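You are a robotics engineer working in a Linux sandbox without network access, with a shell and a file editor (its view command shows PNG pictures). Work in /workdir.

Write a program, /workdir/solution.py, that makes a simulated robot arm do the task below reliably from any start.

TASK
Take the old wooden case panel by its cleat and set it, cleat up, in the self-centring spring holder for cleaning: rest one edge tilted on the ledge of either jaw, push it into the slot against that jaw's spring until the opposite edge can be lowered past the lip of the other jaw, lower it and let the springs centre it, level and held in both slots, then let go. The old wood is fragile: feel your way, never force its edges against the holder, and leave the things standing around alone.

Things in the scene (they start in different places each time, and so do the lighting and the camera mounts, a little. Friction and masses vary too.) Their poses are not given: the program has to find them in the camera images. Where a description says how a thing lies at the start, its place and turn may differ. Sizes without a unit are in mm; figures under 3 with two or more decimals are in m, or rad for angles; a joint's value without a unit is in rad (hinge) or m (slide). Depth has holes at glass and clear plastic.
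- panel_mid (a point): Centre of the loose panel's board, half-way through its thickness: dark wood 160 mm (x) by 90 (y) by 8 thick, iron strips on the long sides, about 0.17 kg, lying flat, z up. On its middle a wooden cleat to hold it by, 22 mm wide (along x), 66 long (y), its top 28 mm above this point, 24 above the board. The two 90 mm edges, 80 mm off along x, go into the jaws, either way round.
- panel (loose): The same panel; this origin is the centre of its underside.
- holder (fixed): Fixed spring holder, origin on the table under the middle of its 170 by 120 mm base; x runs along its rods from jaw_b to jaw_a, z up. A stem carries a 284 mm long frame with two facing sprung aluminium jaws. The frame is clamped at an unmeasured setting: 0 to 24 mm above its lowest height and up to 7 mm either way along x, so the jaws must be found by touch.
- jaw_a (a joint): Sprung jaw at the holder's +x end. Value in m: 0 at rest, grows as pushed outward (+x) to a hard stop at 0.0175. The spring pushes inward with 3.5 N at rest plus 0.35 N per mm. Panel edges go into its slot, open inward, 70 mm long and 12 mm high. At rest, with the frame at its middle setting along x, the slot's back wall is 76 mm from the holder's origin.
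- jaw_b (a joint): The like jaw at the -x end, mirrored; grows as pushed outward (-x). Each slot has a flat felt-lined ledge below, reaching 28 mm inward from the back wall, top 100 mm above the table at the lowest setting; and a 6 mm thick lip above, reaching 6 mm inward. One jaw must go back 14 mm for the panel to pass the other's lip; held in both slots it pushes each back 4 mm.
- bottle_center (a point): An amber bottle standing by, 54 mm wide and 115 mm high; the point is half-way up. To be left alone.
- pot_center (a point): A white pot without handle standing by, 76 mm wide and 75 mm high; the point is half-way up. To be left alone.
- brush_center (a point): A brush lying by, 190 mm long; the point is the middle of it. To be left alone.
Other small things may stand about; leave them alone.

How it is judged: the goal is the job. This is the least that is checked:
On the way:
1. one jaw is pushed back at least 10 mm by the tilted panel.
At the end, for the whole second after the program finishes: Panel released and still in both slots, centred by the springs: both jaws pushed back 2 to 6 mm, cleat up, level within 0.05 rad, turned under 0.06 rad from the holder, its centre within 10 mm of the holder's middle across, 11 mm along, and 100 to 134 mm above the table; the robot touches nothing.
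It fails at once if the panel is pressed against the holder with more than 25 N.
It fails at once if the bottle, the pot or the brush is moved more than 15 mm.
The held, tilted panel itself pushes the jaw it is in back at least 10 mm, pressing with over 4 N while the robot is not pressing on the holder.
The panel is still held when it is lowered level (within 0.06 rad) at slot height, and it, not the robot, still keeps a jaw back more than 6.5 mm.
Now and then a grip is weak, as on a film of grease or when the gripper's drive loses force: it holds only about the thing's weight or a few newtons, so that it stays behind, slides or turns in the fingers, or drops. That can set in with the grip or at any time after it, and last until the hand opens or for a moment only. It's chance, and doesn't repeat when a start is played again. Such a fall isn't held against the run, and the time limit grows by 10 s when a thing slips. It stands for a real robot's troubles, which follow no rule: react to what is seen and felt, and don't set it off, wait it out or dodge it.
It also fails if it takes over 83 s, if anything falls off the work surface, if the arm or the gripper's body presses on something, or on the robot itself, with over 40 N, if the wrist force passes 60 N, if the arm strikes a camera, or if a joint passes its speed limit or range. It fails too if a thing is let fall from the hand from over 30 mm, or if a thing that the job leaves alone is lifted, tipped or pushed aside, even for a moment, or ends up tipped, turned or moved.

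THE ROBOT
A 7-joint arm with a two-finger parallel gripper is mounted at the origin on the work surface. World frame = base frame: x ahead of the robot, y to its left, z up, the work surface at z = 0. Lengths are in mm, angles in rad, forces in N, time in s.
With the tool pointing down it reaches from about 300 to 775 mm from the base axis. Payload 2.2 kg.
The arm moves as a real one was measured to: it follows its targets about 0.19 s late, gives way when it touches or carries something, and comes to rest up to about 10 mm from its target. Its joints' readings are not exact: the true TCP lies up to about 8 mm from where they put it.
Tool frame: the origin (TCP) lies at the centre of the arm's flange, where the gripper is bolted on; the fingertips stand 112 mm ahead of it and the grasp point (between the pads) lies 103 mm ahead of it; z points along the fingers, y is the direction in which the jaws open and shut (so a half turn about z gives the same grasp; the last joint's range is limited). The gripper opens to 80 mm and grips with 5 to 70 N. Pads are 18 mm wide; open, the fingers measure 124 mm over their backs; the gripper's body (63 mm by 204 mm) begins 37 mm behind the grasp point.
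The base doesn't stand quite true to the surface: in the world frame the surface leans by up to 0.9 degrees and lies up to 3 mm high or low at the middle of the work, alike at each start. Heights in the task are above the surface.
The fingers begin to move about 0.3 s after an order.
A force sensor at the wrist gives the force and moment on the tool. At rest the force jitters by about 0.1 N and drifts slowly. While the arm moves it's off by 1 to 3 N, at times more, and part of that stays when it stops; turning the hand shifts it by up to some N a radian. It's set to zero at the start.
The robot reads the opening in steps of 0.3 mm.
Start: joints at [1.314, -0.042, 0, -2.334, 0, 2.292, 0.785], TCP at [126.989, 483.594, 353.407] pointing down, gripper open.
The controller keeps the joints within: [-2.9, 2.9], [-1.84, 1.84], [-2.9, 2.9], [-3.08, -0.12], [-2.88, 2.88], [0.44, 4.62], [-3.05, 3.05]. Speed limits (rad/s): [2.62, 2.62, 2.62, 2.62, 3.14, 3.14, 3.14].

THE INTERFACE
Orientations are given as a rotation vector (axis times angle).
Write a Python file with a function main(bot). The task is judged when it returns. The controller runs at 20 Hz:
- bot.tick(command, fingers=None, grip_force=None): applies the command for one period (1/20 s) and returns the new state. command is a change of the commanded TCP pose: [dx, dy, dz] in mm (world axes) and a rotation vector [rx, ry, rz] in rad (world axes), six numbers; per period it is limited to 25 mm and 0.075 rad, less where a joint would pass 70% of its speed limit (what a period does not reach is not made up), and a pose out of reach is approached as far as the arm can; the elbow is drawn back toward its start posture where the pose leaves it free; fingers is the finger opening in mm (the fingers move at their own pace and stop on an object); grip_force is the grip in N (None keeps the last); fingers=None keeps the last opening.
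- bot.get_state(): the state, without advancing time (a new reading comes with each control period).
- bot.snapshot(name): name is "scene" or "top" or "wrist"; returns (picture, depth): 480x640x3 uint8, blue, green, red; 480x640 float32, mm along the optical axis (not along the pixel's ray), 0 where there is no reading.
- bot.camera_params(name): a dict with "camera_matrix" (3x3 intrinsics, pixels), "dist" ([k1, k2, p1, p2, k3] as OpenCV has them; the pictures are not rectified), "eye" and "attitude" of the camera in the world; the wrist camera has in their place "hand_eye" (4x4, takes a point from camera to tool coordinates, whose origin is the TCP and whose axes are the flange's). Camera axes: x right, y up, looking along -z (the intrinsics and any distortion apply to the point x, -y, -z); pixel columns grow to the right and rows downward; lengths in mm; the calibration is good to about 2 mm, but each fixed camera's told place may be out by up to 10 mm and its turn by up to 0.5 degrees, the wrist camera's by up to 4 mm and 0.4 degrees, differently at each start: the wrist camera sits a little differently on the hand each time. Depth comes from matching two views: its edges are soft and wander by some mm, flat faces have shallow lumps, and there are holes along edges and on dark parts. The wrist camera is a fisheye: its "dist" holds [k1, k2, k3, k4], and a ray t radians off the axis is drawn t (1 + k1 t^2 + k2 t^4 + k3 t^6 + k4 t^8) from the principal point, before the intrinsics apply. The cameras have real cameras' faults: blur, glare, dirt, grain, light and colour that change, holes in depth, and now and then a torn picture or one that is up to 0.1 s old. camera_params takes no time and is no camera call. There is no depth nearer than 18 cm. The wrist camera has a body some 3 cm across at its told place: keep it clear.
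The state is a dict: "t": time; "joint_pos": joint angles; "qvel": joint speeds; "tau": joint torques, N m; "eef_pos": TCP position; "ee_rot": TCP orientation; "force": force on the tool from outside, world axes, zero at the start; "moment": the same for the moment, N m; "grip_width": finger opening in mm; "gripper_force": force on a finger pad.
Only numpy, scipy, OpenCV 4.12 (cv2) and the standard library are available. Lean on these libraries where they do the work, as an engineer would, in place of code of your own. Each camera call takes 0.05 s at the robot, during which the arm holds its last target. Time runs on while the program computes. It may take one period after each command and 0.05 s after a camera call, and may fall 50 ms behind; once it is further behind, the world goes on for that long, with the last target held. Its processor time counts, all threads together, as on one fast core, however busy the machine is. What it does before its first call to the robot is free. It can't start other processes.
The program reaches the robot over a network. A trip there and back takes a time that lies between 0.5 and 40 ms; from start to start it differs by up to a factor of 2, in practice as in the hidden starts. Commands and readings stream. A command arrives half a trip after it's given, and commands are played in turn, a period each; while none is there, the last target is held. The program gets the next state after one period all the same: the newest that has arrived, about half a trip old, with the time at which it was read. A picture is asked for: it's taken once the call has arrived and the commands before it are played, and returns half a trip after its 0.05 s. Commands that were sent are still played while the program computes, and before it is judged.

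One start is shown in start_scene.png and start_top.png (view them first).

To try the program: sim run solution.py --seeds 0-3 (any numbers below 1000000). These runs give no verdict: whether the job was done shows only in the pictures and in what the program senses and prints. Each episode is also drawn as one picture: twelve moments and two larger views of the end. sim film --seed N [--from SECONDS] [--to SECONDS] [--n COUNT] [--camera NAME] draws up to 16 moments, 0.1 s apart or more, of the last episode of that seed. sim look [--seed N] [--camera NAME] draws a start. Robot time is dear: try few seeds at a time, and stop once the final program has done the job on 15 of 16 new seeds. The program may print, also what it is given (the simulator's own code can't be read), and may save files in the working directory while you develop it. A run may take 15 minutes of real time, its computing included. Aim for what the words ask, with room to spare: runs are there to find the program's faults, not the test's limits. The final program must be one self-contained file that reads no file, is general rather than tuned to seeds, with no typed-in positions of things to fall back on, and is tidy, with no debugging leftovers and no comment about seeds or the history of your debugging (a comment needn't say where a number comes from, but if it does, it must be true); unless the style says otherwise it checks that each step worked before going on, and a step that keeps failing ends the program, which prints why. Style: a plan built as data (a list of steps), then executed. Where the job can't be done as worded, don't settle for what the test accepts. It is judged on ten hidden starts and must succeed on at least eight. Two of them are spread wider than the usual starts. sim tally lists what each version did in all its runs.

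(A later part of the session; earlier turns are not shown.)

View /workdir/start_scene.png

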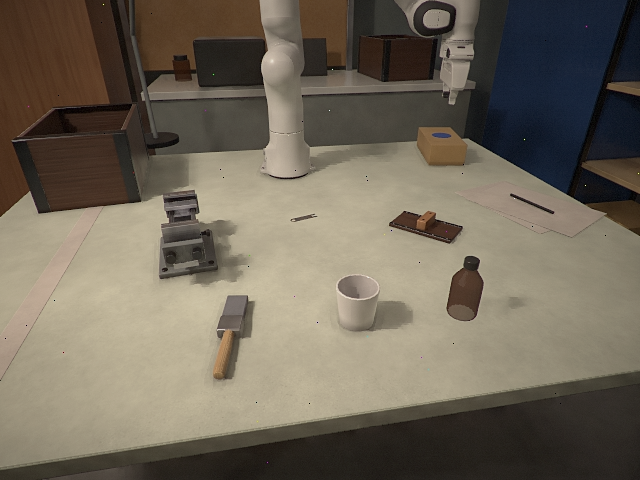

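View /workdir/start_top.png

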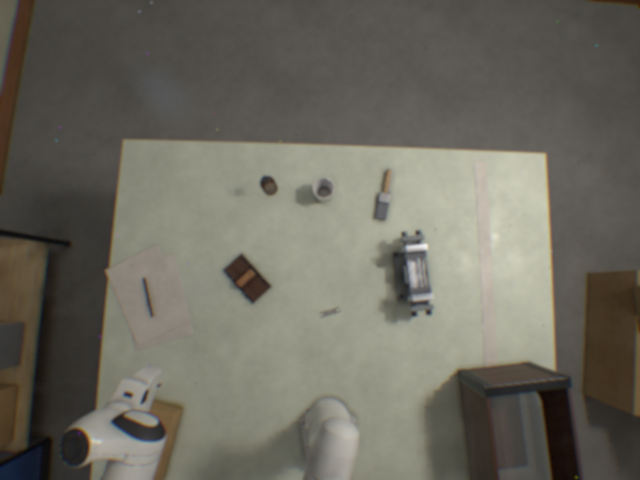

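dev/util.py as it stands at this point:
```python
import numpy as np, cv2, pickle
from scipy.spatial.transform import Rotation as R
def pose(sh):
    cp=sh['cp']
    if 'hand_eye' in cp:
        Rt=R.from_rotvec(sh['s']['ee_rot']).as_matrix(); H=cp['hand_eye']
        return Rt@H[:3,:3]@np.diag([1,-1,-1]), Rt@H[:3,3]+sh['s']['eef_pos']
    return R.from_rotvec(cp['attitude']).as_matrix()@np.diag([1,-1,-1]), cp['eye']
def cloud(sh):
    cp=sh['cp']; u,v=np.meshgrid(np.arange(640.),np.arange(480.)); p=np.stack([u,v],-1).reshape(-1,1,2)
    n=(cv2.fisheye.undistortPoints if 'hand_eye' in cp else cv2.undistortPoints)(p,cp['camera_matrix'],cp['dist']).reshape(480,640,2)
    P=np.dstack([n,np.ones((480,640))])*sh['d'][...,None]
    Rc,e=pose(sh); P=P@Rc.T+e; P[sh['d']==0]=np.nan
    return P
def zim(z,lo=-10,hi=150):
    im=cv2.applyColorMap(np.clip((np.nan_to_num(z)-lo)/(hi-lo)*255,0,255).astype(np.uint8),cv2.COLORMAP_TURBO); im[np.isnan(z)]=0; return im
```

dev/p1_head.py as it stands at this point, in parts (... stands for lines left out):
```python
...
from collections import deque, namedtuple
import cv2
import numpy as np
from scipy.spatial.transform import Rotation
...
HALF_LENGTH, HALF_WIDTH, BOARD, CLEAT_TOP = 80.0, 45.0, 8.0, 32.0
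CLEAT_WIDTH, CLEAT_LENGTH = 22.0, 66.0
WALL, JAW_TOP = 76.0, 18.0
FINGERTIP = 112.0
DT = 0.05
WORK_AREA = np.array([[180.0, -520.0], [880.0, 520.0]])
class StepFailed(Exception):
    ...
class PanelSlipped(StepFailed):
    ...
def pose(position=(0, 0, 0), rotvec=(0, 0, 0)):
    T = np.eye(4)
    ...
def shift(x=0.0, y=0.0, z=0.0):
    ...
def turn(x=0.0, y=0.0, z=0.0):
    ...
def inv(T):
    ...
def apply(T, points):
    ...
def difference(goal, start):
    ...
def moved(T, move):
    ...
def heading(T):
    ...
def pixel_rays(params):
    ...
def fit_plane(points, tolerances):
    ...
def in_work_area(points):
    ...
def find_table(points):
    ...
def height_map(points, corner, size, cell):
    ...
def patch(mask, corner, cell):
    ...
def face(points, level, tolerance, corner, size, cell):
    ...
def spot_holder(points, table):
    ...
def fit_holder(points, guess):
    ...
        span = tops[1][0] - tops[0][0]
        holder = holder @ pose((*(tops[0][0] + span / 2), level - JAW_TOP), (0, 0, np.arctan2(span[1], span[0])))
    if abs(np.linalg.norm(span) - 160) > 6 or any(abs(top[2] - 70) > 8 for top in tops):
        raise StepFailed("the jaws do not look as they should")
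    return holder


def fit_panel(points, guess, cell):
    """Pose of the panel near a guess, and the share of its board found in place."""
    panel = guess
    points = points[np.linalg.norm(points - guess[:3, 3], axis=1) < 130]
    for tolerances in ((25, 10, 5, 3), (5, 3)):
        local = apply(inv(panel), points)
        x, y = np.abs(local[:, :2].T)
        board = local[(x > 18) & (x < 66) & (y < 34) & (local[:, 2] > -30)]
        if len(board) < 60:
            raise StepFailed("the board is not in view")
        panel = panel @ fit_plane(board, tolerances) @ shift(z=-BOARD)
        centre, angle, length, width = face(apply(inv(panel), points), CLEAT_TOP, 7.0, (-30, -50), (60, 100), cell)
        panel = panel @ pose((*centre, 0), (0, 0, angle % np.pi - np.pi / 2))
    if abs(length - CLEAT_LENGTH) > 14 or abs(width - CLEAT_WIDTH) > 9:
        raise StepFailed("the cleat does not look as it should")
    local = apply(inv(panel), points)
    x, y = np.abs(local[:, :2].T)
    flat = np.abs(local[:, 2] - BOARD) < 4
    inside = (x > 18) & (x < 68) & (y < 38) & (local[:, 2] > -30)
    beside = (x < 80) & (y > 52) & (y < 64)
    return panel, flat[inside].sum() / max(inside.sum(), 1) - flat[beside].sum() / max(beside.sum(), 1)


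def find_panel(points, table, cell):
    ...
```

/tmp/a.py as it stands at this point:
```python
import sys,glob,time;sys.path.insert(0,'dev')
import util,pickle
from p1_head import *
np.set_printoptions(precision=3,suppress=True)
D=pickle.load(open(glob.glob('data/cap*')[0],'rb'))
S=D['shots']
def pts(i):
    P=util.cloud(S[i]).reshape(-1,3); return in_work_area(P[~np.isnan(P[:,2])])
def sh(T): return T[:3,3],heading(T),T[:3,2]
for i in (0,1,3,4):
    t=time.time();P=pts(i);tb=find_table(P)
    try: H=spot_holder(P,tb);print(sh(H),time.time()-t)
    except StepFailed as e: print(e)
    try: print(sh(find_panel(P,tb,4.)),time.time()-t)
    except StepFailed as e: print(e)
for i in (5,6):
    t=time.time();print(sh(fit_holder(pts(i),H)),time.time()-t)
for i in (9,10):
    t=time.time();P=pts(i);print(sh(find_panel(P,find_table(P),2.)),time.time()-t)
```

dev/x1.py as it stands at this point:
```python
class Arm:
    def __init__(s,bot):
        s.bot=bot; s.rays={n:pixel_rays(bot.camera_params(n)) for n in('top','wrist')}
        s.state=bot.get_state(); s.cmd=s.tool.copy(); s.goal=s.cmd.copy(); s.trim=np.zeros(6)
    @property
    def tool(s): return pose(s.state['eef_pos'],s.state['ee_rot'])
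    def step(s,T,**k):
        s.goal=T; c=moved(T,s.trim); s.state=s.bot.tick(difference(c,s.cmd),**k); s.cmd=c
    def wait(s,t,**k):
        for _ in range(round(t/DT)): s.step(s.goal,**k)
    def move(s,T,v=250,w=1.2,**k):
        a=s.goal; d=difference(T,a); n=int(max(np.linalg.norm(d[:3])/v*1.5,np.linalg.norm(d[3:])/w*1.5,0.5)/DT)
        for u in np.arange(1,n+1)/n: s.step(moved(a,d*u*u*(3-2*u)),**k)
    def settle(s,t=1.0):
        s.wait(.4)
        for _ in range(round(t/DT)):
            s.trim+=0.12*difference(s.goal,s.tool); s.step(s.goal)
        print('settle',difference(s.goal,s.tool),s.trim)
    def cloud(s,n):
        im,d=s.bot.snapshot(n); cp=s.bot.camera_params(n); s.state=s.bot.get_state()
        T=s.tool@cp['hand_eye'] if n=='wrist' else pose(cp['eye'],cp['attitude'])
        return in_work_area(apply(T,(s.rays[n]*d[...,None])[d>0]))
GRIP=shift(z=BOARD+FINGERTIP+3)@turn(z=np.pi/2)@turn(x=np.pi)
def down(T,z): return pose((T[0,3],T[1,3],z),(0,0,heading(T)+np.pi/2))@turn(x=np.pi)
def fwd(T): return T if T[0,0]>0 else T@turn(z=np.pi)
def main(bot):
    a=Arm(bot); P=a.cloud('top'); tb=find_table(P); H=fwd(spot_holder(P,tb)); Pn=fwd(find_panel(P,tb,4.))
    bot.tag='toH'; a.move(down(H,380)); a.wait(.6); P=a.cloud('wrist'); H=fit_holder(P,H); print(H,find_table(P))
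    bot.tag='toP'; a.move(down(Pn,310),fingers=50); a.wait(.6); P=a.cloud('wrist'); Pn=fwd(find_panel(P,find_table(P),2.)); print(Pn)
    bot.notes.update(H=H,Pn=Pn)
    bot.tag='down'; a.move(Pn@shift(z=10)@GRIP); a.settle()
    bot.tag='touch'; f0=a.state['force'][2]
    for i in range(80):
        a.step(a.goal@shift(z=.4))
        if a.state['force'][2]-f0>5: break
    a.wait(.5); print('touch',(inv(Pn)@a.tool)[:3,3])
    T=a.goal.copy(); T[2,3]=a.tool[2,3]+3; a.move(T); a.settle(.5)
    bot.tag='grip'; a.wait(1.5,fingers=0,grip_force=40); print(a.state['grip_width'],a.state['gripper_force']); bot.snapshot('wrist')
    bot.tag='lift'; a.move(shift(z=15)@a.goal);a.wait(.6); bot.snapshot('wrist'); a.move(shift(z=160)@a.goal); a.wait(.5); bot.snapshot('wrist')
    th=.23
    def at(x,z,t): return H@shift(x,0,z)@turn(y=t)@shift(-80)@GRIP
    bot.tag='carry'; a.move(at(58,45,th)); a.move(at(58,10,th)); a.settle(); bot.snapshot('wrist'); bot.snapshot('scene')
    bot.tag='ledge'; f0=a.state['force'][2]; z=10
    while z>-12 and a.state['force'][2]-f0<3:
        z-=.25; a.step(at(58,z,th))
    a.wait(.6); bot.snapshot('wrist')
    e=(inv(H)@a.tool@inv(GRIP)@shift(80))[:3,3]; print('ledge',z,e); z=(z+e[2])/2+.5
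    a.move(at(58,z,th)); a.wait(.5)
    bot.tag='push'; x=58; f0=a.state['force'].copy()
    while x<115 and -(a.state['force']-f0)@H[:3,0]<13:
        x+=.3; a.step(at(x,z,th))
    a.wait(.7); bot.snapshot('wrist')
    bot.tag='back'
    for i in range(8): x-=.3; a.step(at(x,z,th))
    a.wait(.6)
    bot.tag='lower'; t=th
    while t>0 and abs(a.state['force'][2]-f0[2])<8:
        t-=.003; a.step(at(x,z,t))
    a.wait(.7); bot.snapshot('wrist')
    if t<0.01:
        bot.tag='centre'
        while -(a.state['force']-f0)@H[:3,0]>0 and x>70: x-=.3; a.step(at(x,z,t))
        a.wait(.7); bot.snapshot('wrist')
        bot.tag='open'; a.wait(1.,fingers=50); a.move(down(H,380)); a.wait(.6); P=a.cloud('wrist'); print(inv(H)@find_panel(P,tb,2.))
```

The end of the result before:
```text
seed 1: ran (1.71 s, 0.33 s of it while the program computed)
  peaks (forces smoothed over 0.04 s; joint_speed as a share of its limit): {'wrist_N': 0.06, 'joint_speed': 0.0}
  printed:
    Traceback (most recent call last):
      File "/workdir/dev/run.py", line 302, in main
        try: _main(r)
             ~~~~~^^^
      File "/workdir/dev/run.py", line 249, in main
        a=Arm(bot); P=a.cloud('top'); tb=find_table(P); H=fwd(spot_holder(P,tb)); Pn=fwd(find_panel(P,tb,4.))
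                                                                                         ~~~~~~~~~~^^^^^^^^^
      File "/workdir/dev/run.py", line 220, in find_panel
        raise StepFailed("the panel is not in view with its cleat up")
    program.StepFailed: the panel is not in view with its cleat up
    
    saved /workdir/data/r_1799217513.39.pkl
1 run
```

```bash
cd /workdir; cat > dev/cap2.py <<'E'
def main(bot):
    for n in ['top','scene']*3: bot.snapshot(n)
E
cat dev/p1_head.py dev/cap2.py dev/rec.py > dev/run.py; sim run dev/run.py --seeds 1-8 | grep saved
cat > /tmp/a.py <<'E'
import sys,glob,time;sys.path.insert(0,'dev')
import util,pickle
from p1_head import *
np.set_printoptions(precision=3,suppress=True)
rows=[]
for f in sorted(glob.glob('data/r_*'))[1:]:
  S=pickle.load(open(f,'rb'))['shots']; r=[]
  for i in (0,1):
    P=util.cloud(S[i]).reshape(-1,3); P=in_work_area(P[~np.isnan(P[:,2])]); tb=find_table(P)
    h=height_map(apply(inv(tb),P),WORK_AREA[0],np.ptp(WORK_AREA,axis=0),4.)
    r.append(cv2.resize(util.zim(h.T,-5,45),None,fx=1.8,fy=1.8,interpolation=0))
  rows.append(np.vstack(r))
cv2.imwrite('/tmp/m1.png',np.vstack([np.hstack(rows[:4]),np.hstack(rows[4:8])]))
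E
python3 /tmp/a.py
```

View /tmp/m1.png

```text
    saved /workdir/data/r_1799217531.90.pkl
    saved /workdir/data/r_1799217532.13.pkl
    saved /workdir/data/r_1799217531.98.pkl
    saved /workdir/data/r_1799217532.50.pkl
    saved /workdir/data/r_1799217545.27.pkl
    saved /workdir/data/r_1799217545.44.pkl
    saved /workdir/data/r_1799217545.74.pkl
    saved /workdir/data/r_1799217547.12.pkl
```

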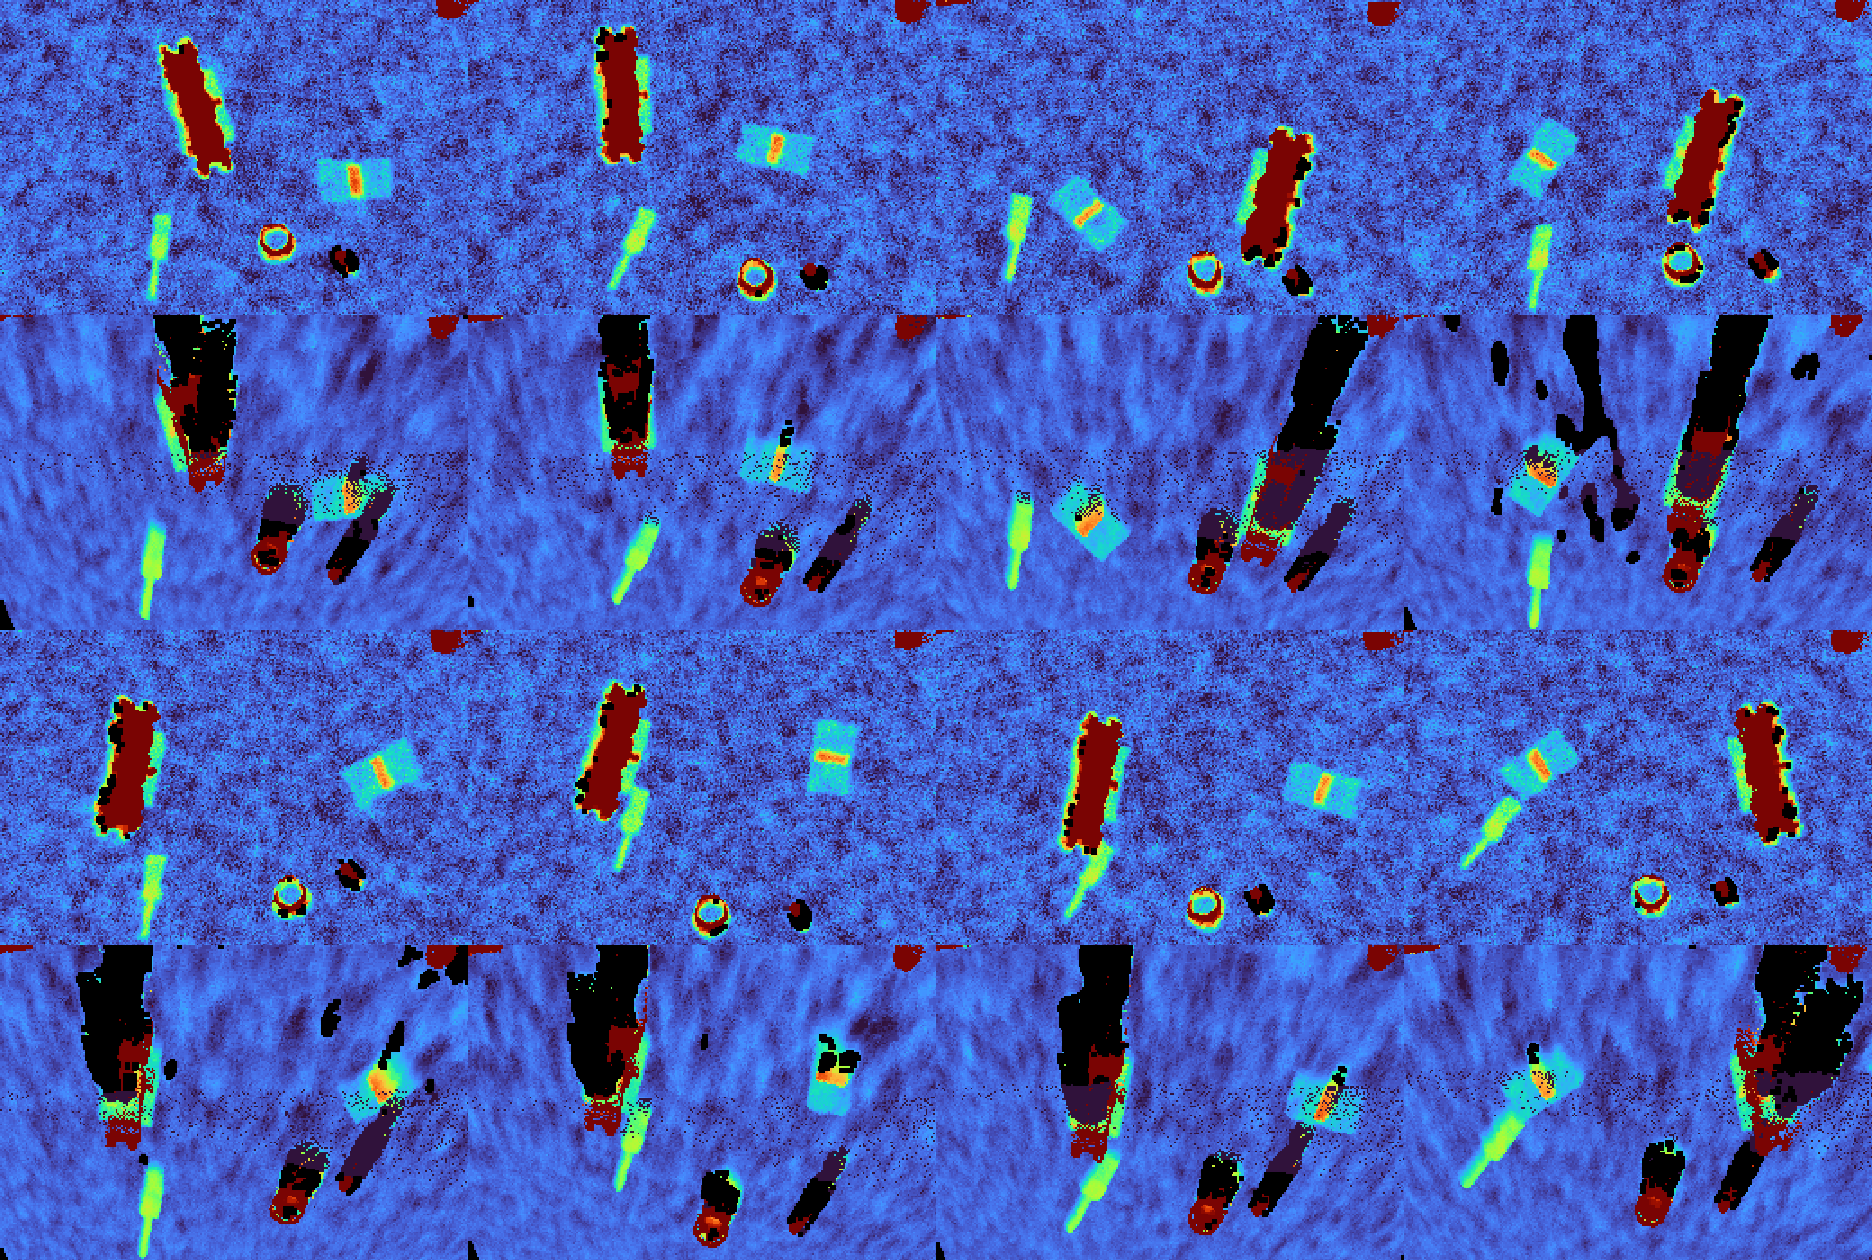

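```bash
cd /workdir; python3 - <<'E'
s=open('dev/p1_head.py').read()
s=s[:s.index('def fit_panel')]+'''def onto_board(points, panel):
    """The panel pose, tilted and raised so that its board lies in the points."""
    local = apply(inv(panel), points)
    x, y = np.abs(local[:, :2].T)
    board = local[(x > 20) & (x < 66) & (y < 34) & (local[:, 2] > -30)]
    if len(board) < 60:
        raise StepFailed("the board is not in view")
    return panel @ fit_plane(board, (25, 10, 5, 3)) @ shift(z=-BOARD)


def panel_likeness(points, panel):
    """Near 1 where the points show the board, the cleat on it and a drop beside it."""
    local = apply(inv(panel), points)
    x, y = np.abs(local[:, :2].T)
    z = local[:, 2]

    def share(region, level, tolerance):
        return np.sum(np.abs(z[region] - level) < tolerance) / max(region.sum(), 1)

    board = share((x > 20) & (x < 68) & (y < 36) & (z > -30), BOARD, 4)
    cleat = share((x < 6) & (y < 25) & (z > -30), CLEAT_TOP, 7)
    beside = share((x < 80) & (y > 54) & (y < 66), BOARD, 3)
    return min(board, cleat) - beside


def spot_panel(points, table):
    """Rough pose of the panel, flat or tilted: a narrow ridge with a board round it."""
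    corner, cell = WORK_AREA[0], 4.0
    heights = np.nan_to_num(height_map(apply(inv(table), points), corner, np.ptp(WORK_AREA, axis=0), cell))
    disc = cv2.getStructuringElement(cv2.MORPH_ELLIPSE, (13, 13))
    ridges = (cv2.morphologyEx(heights, cv2.MORPH_TOPHAT, disc) > 16).astype(np.uint8)
    count, labels, stats, _ = cv2.connectedComponentsWithStats(cv2.morphologyEx(ridges, cv2.MORPH_OPEN, np.ones((3, 3))))
    best, best_score = None, 0.5
    for label in range(1, count):
        if not 600 < stats[label, cv2.CC_STAT_AREA] * cell ** 2 < 3200:
            continue
        centre, angle, _, _ = patch(labels == label, corner, cell)
        base = np.median(heights[labels == label]) - CLEAT_TOP
        guess = table @ pose((*centre, base), (0, 0, angle + np.pi / 2))
        near = points[np.linalg.norm(points[:, :2] - guess[:2, 3], axis=1) < 110]
        try:
            panel = onto_board(near, guess)
        except StepFailed:
            continue
        score = panel_likeness(near, panel)
        if score > best_score:
            best, best_score = panel, score
    if best is None:
        raise StepFailed("the panel is not in view with its cleat up")
    return best


def fit_panel(points, guess):
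    """Pose of the panel from a close view of its board and cleat."""
    panel = guess
    points = points[np.linalg.norm(points[:, :2] - guess[:2, 3], axis=1) < 120]
    for _ in range(2):
        panel = onto_board(points, panel)
        centre, angle, length, width = face(apply(inv(panel), points), CLEAT_TOP, 4.0, (-35, -55), (70, 110), 1.0)
        panel = panel @ pose((*centre, 0), (0, 0, angle % np.pi - np.pi / 2))
    if abs(length - CLEAT_LENGTH) > 8 or abs(width - CLEAT_WIDTH) > 6 or panel_likeness(points, panel) < 0.6:
        raise StepFailed("the panel does not look as it should")
    return panel

'''
open('dev/p1_head.py','w').write(s)
s=open('dev/x1.py').read()
s=s.replace("find_panel(P,tb,4.)","spot_panel(P,tb)").replace("find_panel(P,find_table(P),2.)","fit_panel(P,Pn)").replace("find_panel(P,tb,2.)","fit_panel(P,H)")
open('dev/x1.py','w').write(s)
E
cat > /tmp/a.py <<'E'
import sys,glob,time;sys.path.insert(0,'dev')
import util,pickle
from p1_head import *
np.set_printoptions(precision=3,suppress=True)
for f in sorted(glob.glob('data/r_*'))[1:]:
  S=pickle.load(open(f,'rb'))['shots']; r=[]
  for i in (0,2,4):
    P=util.cloud(S[i]).reshape(-1,3); P=in_work_area(P[~np.isnan(P[:,2])]); tb=find_table(P)
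    H=spot_holder(P,tb);Pn=spot_panel(P,tb); print(H[:3,3],round(heading(H),2),Pn[:3,3],round(heading(Pn),2),round(panel_likeness(P,Pn),2))
E
python3 /tmp/a.py; cat dev/p1_head.py dev/x1.py dev/rec.py > dev/run.py; sim run dev/run.py --seeds 1
```

```text
[421.212 -83.161 104.719] 0.3 [580.765 268.898  -3.53 ] -1.38 0.74
[421.237 -83.192 104.751] 0.3 [577.266 266.928  -3.718] -1.47 0.68
[421.258 -83.183 104.66 ] 0.3 [579.54  268.116  -2.906] -1.48 0.8
[ 393.196 -173.625  112.427] 0.05 [509.053 162.144  -0.256] -1.86 0.86
[ 393.188 -173.65   112.297] 0.05 [509.338 164.719   0.28 ] -1.88 0.86
[ 393.175 -173.636  112.347] 0.05 [511.407 162.501  -0.624] -1.86 0.82
[604.551 229.581 113.476] 2.85 [ 652.752 -181.591   -0.54 ] -2.44 0.78
[608.587 225.509 113.666] 2.85 [ 654.605 -184.602    0.024] -2.46 0.72
[608.606 229.557 113.421] 2.85 [ 652.639 -182.926   -0.19 ] -2.4 0.84
[529.32  137.689 103.144] 2.85 [ 531.742 -215.706   -9.929] 2.59 0.85
[529.298 137.679 103.17 ] 2.85 [ 531.87  -212.234  -10.435] 2.48 0.82
[529.385 137.694 103.029] 2.85 [ 533.398 -213.575  -10.356] 2.54 0.78
[ 481.095 -226.321  107.192] 3.0 [498.772 327.062  -2.315] -1.17 0.83
[ 481.065 -226.339  107.169] 3.0 [498.599 327.707  -1.956] -1.12 0.89
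[ 481.054 -226.319  107.125] 2.95 [496.186 326.572  -2.045] -1.18 0.85
[ 444.84  -193.528  114.243] 2.85 [462.888 286.522   0.746] 2.96 0.83
[ 444.903 -193.514  114.304] 2.85 [463.759 287.232   0.665] 3.05 0.84
[ 444.949 -193.512  114.455] 2.85 [462.95  286.831   0.707] 3.0 0.84
[ 516.323 -166.152  109.793] 2.95 [531.801 338.004  -2.046] -1.89 0.82
[ 516.266 -166.164  109.667] 2.95 [533.081 337.065  -2.191] -1.85 0.85
[ 516.299 -166.17   109.641] 2.95 [534.456 338.293  -2.116] -1.88 0.74
[493.05  273.778 114.669] 0.2 [ 479.173 -220.148    1.276] -1.05 0.81
[493.016 273.808 114.624] 0.2 [ 481.452 -220.629    1.172] -1.06 0.83
[493.034 273.786 114.673] 0.2 [ 480.885 -218.75     1.667] -0.99 0.86
seed 1: ran (55.86 s, 0.47 s of it while the program computed)
  peaks (forces smoothed over 0.04 s; joint_speed as a share of its limit): {'wrist_N': 14.46, 'joint_speed': 0.5}
  printed:
    [[  0.953  -0.304  -0.007 426.585]
     [  0.304   0.953  -0.01  -99.644]
     [  0.01    0.008   1.    101.946]
     [  0.      0.      0.      1.   ]] [[ 1.     0.    -0.016  0.   ]
     [ 0.     1.     0.004  0.   ]
     [ 0.016 -0.004  1.    -6.01 ]
     [ 0.     0.     0.     1.   ]]
    [[  0.065   0.998  -0.018 588.143]
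     [ -0.998   0.065  -0.005 257.673]
     [ -0.004   0.019   1.      5.554]
     [  0.      0.      0.      1.   ]]
    settle [-0.238  0.757  0.068  0.006  0.002 -0.003] [ 4.193  1.899 -5.598  0.022 -0.007  0.005]
    touch [  0.038   1.272 120.432]
    settle [-1.475 -0.29   2.555 -0.     0.004 -0.002] [ 2.388  1.643 -2.509  0.022 -0.002  0.002]
    21.823999999999998 39.96623396873474
    settle [-2.517  1.4    2.064 -0.002 -0.004 -0.01 ] [-3.231  0.344  3.922 -0.016 -0.016 -0.002]
    ledge -12.0 [58.099 -0.316 -1.95 ]
    [[ 1.    -0.001 -0.004  0.75 ]
     [ 0.001  1.     0.018 -4.46 ]
     [ 0.004 -0.019  1.     0.321]
     [ 0.     0.     0.     1.   ]]
    saved /workdir/data/r_1799217598.55.pkl
seed 1 drawn, picture: /workdir/pics/film_11_1.png
1 run
```

View /workdir/pics/film_11_1.png

```bash
cd /workdir; python3 -c "import matplotlib; print(matplotlib.__version__)"; cat > dev/plot.py <<'E'
import sys,glob;sys.path.insert(0,'dev')
import pickle
from p1_head import *
def plot(t,panels,tags,fn,W=1900,h=190):
    im=np.full((h*len(panels)+20,W,3),255,np.uint8); X=(60+(t-t[0])/(t[-1]-t[0])*(W-70)).astype(int)
    cols=[(0,0,220),(0,150,0),(220,0,0),(150,150,255),(120,220,120),(255,170,150)]
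    for k,(name,Y,lim) in enumerate(panels):
        Y=np.array(Y).reshape(len(t),-1); lo,hi=lim or (np.nanmin(Y),np.nanmax(Y)+1e-9)
        f=lambda y:(k*h+h-8-(np.clip(y,lo,hi)-lo)/(hi-lo)*(h-16)).astype(int)
        st=10**np.floor(np.log10((hi-lo)/3)); st*= 5 if (hi-lo)/st>20 else 2 if (hi-lo)/st>9 else 1
        for g in np.arange(np.ceil(lo/st)*st,hi,st):
            y=int(f(np.array(g))); cv2.line(im,(60,y),(W,y),(225,)*3); cv2.putText(im,f'{g:.3g}' if abs(g)>1e-9 else '0',(2,y+4),0,.4,(0,0,0))
        for j in range(Y.shape[1]): cv2.polylines(im,[np.c_[X,f(Y[:,j])].astype(np.int32)],False,cols[j%6],1,cv2.LINE_AA)
        cv2.putText(im,name,(70,k*h+26),0,.5,(0,0,0)); cv2.line(im,(0,k*h+h),(W,k*h+h),(0,0,0))
    for i in range(len(t)):
        if i==0 or tags[i]!=tags[i-1]: cv2.line(im,(X[i],0),(X[i],len(im)),(160,160,160)); cv2.putText(im,tags[i][:14],(X[i]+2,11),0,.4,(0,0,0))
    for s in range(int(t[0])+1,int(t[-1])+1): cv2.putText(im,str(s),(int(np.interp(s,t,X))-5,len(im)-5),0,.35,(0,0,0))
    cv2.imwrite(fn,im)
E
cat > /tmp/a.py <<'E'
import sys;sys.path.insert(0,'dev')
from plot import *
from scipy.spatial.transform import Rotation as R
D=pickle.load(open(sorted(glob.glob('data/r_*'))[-1],'rb')); L=D['log']; H=D['notes']['H']; Pn=D['notes']['Pn']
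GRIP=shift(z=BOARD+FINGERTIP+3)@turn(z=np.pi/2)@turn(x=np.pi)
C=pose(L[0]['eef_pos'],L[0]['ee_rot'])
for l in L: C=moved(C,l['cmd']); l['C']=C; l['T']=pose(l['eef_pos'],l['ee_rot'])
def go(tags,F,e,fn,lims):
    M=[l for l in L if l['tag'] in tags]; t=np.array([l['t'] for l in M])
    E=lambda k:np.array([difference(inv(F)@l[k]@inv(GRIP)@shift(e),np.eye(4)) for l in M])
    a,c=E('T'),E('C')
    plot(t,[('x',np.c_[a[:,0],c[:,0]],lims[0]),('z,y',np.c_[a[:,2],c[:,2],a[:,1],c[:,1]],lims[1]),('rot',np.c_[a[:,3:],c[:,3:]],None),('F',[l['force']@F[:3,:3] for l in M],None),('M',[l['moment']@F[:3,:3] for l in M],None),('grip',[(l['grip_width'],l['gripper_force']) for l in M],None)],[l['tag'] for l in M],fn)
go(['down','touch','grip','lift'],Pn,0,'/tmp/m1.png',[(-8,8),(-15,15)])
go(['ledge','push','back','lower','centre'],H,80,'/tmp/m2.png',[None,None])
ims=[s['im'] for s in D['shots'][3:]]; ims+= [ims[0]*0]*(-len(ims)%3)
cv2.imwrite('/tmp/m3.png',np.vstack([np.hstack(ims[i:i+3]) for i in range(0,len(ims),3)]))
E
python3 /tmp/a.py
```

View /tmp/m1.png

View /tmp/m2.png

View /tmp/m3.png

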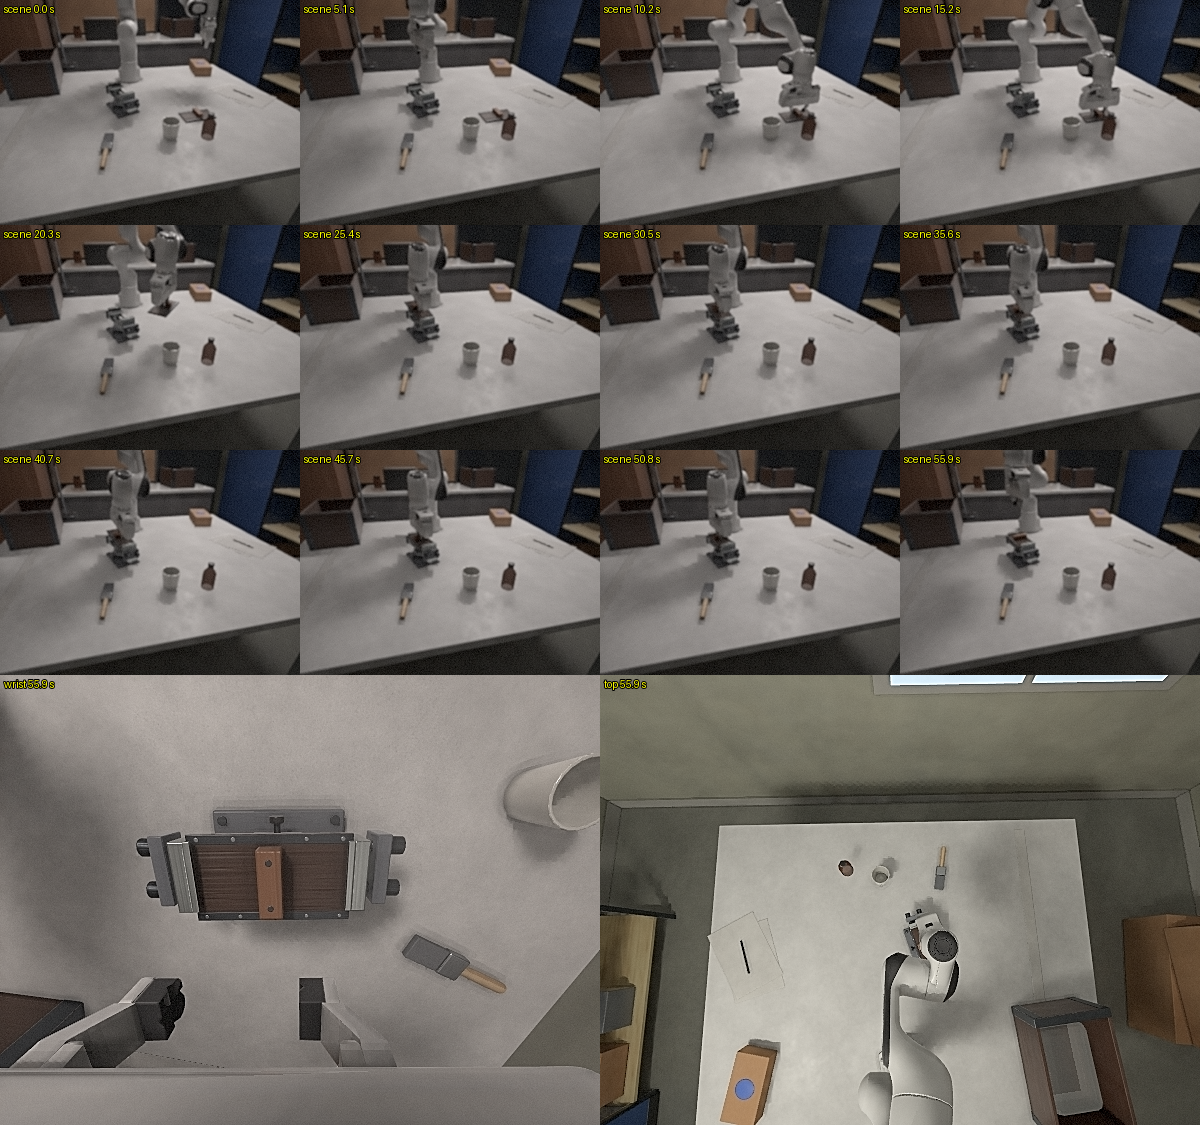

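```text
Traceback (most recent call last):
  File "<string>", line 1, in <module>
    import matplotlib; print(matplotlib.__version__)
    ^^^^^^^^^^^^^^^^^
ModuleNotFoundError: No module named 'matplotlib'
```

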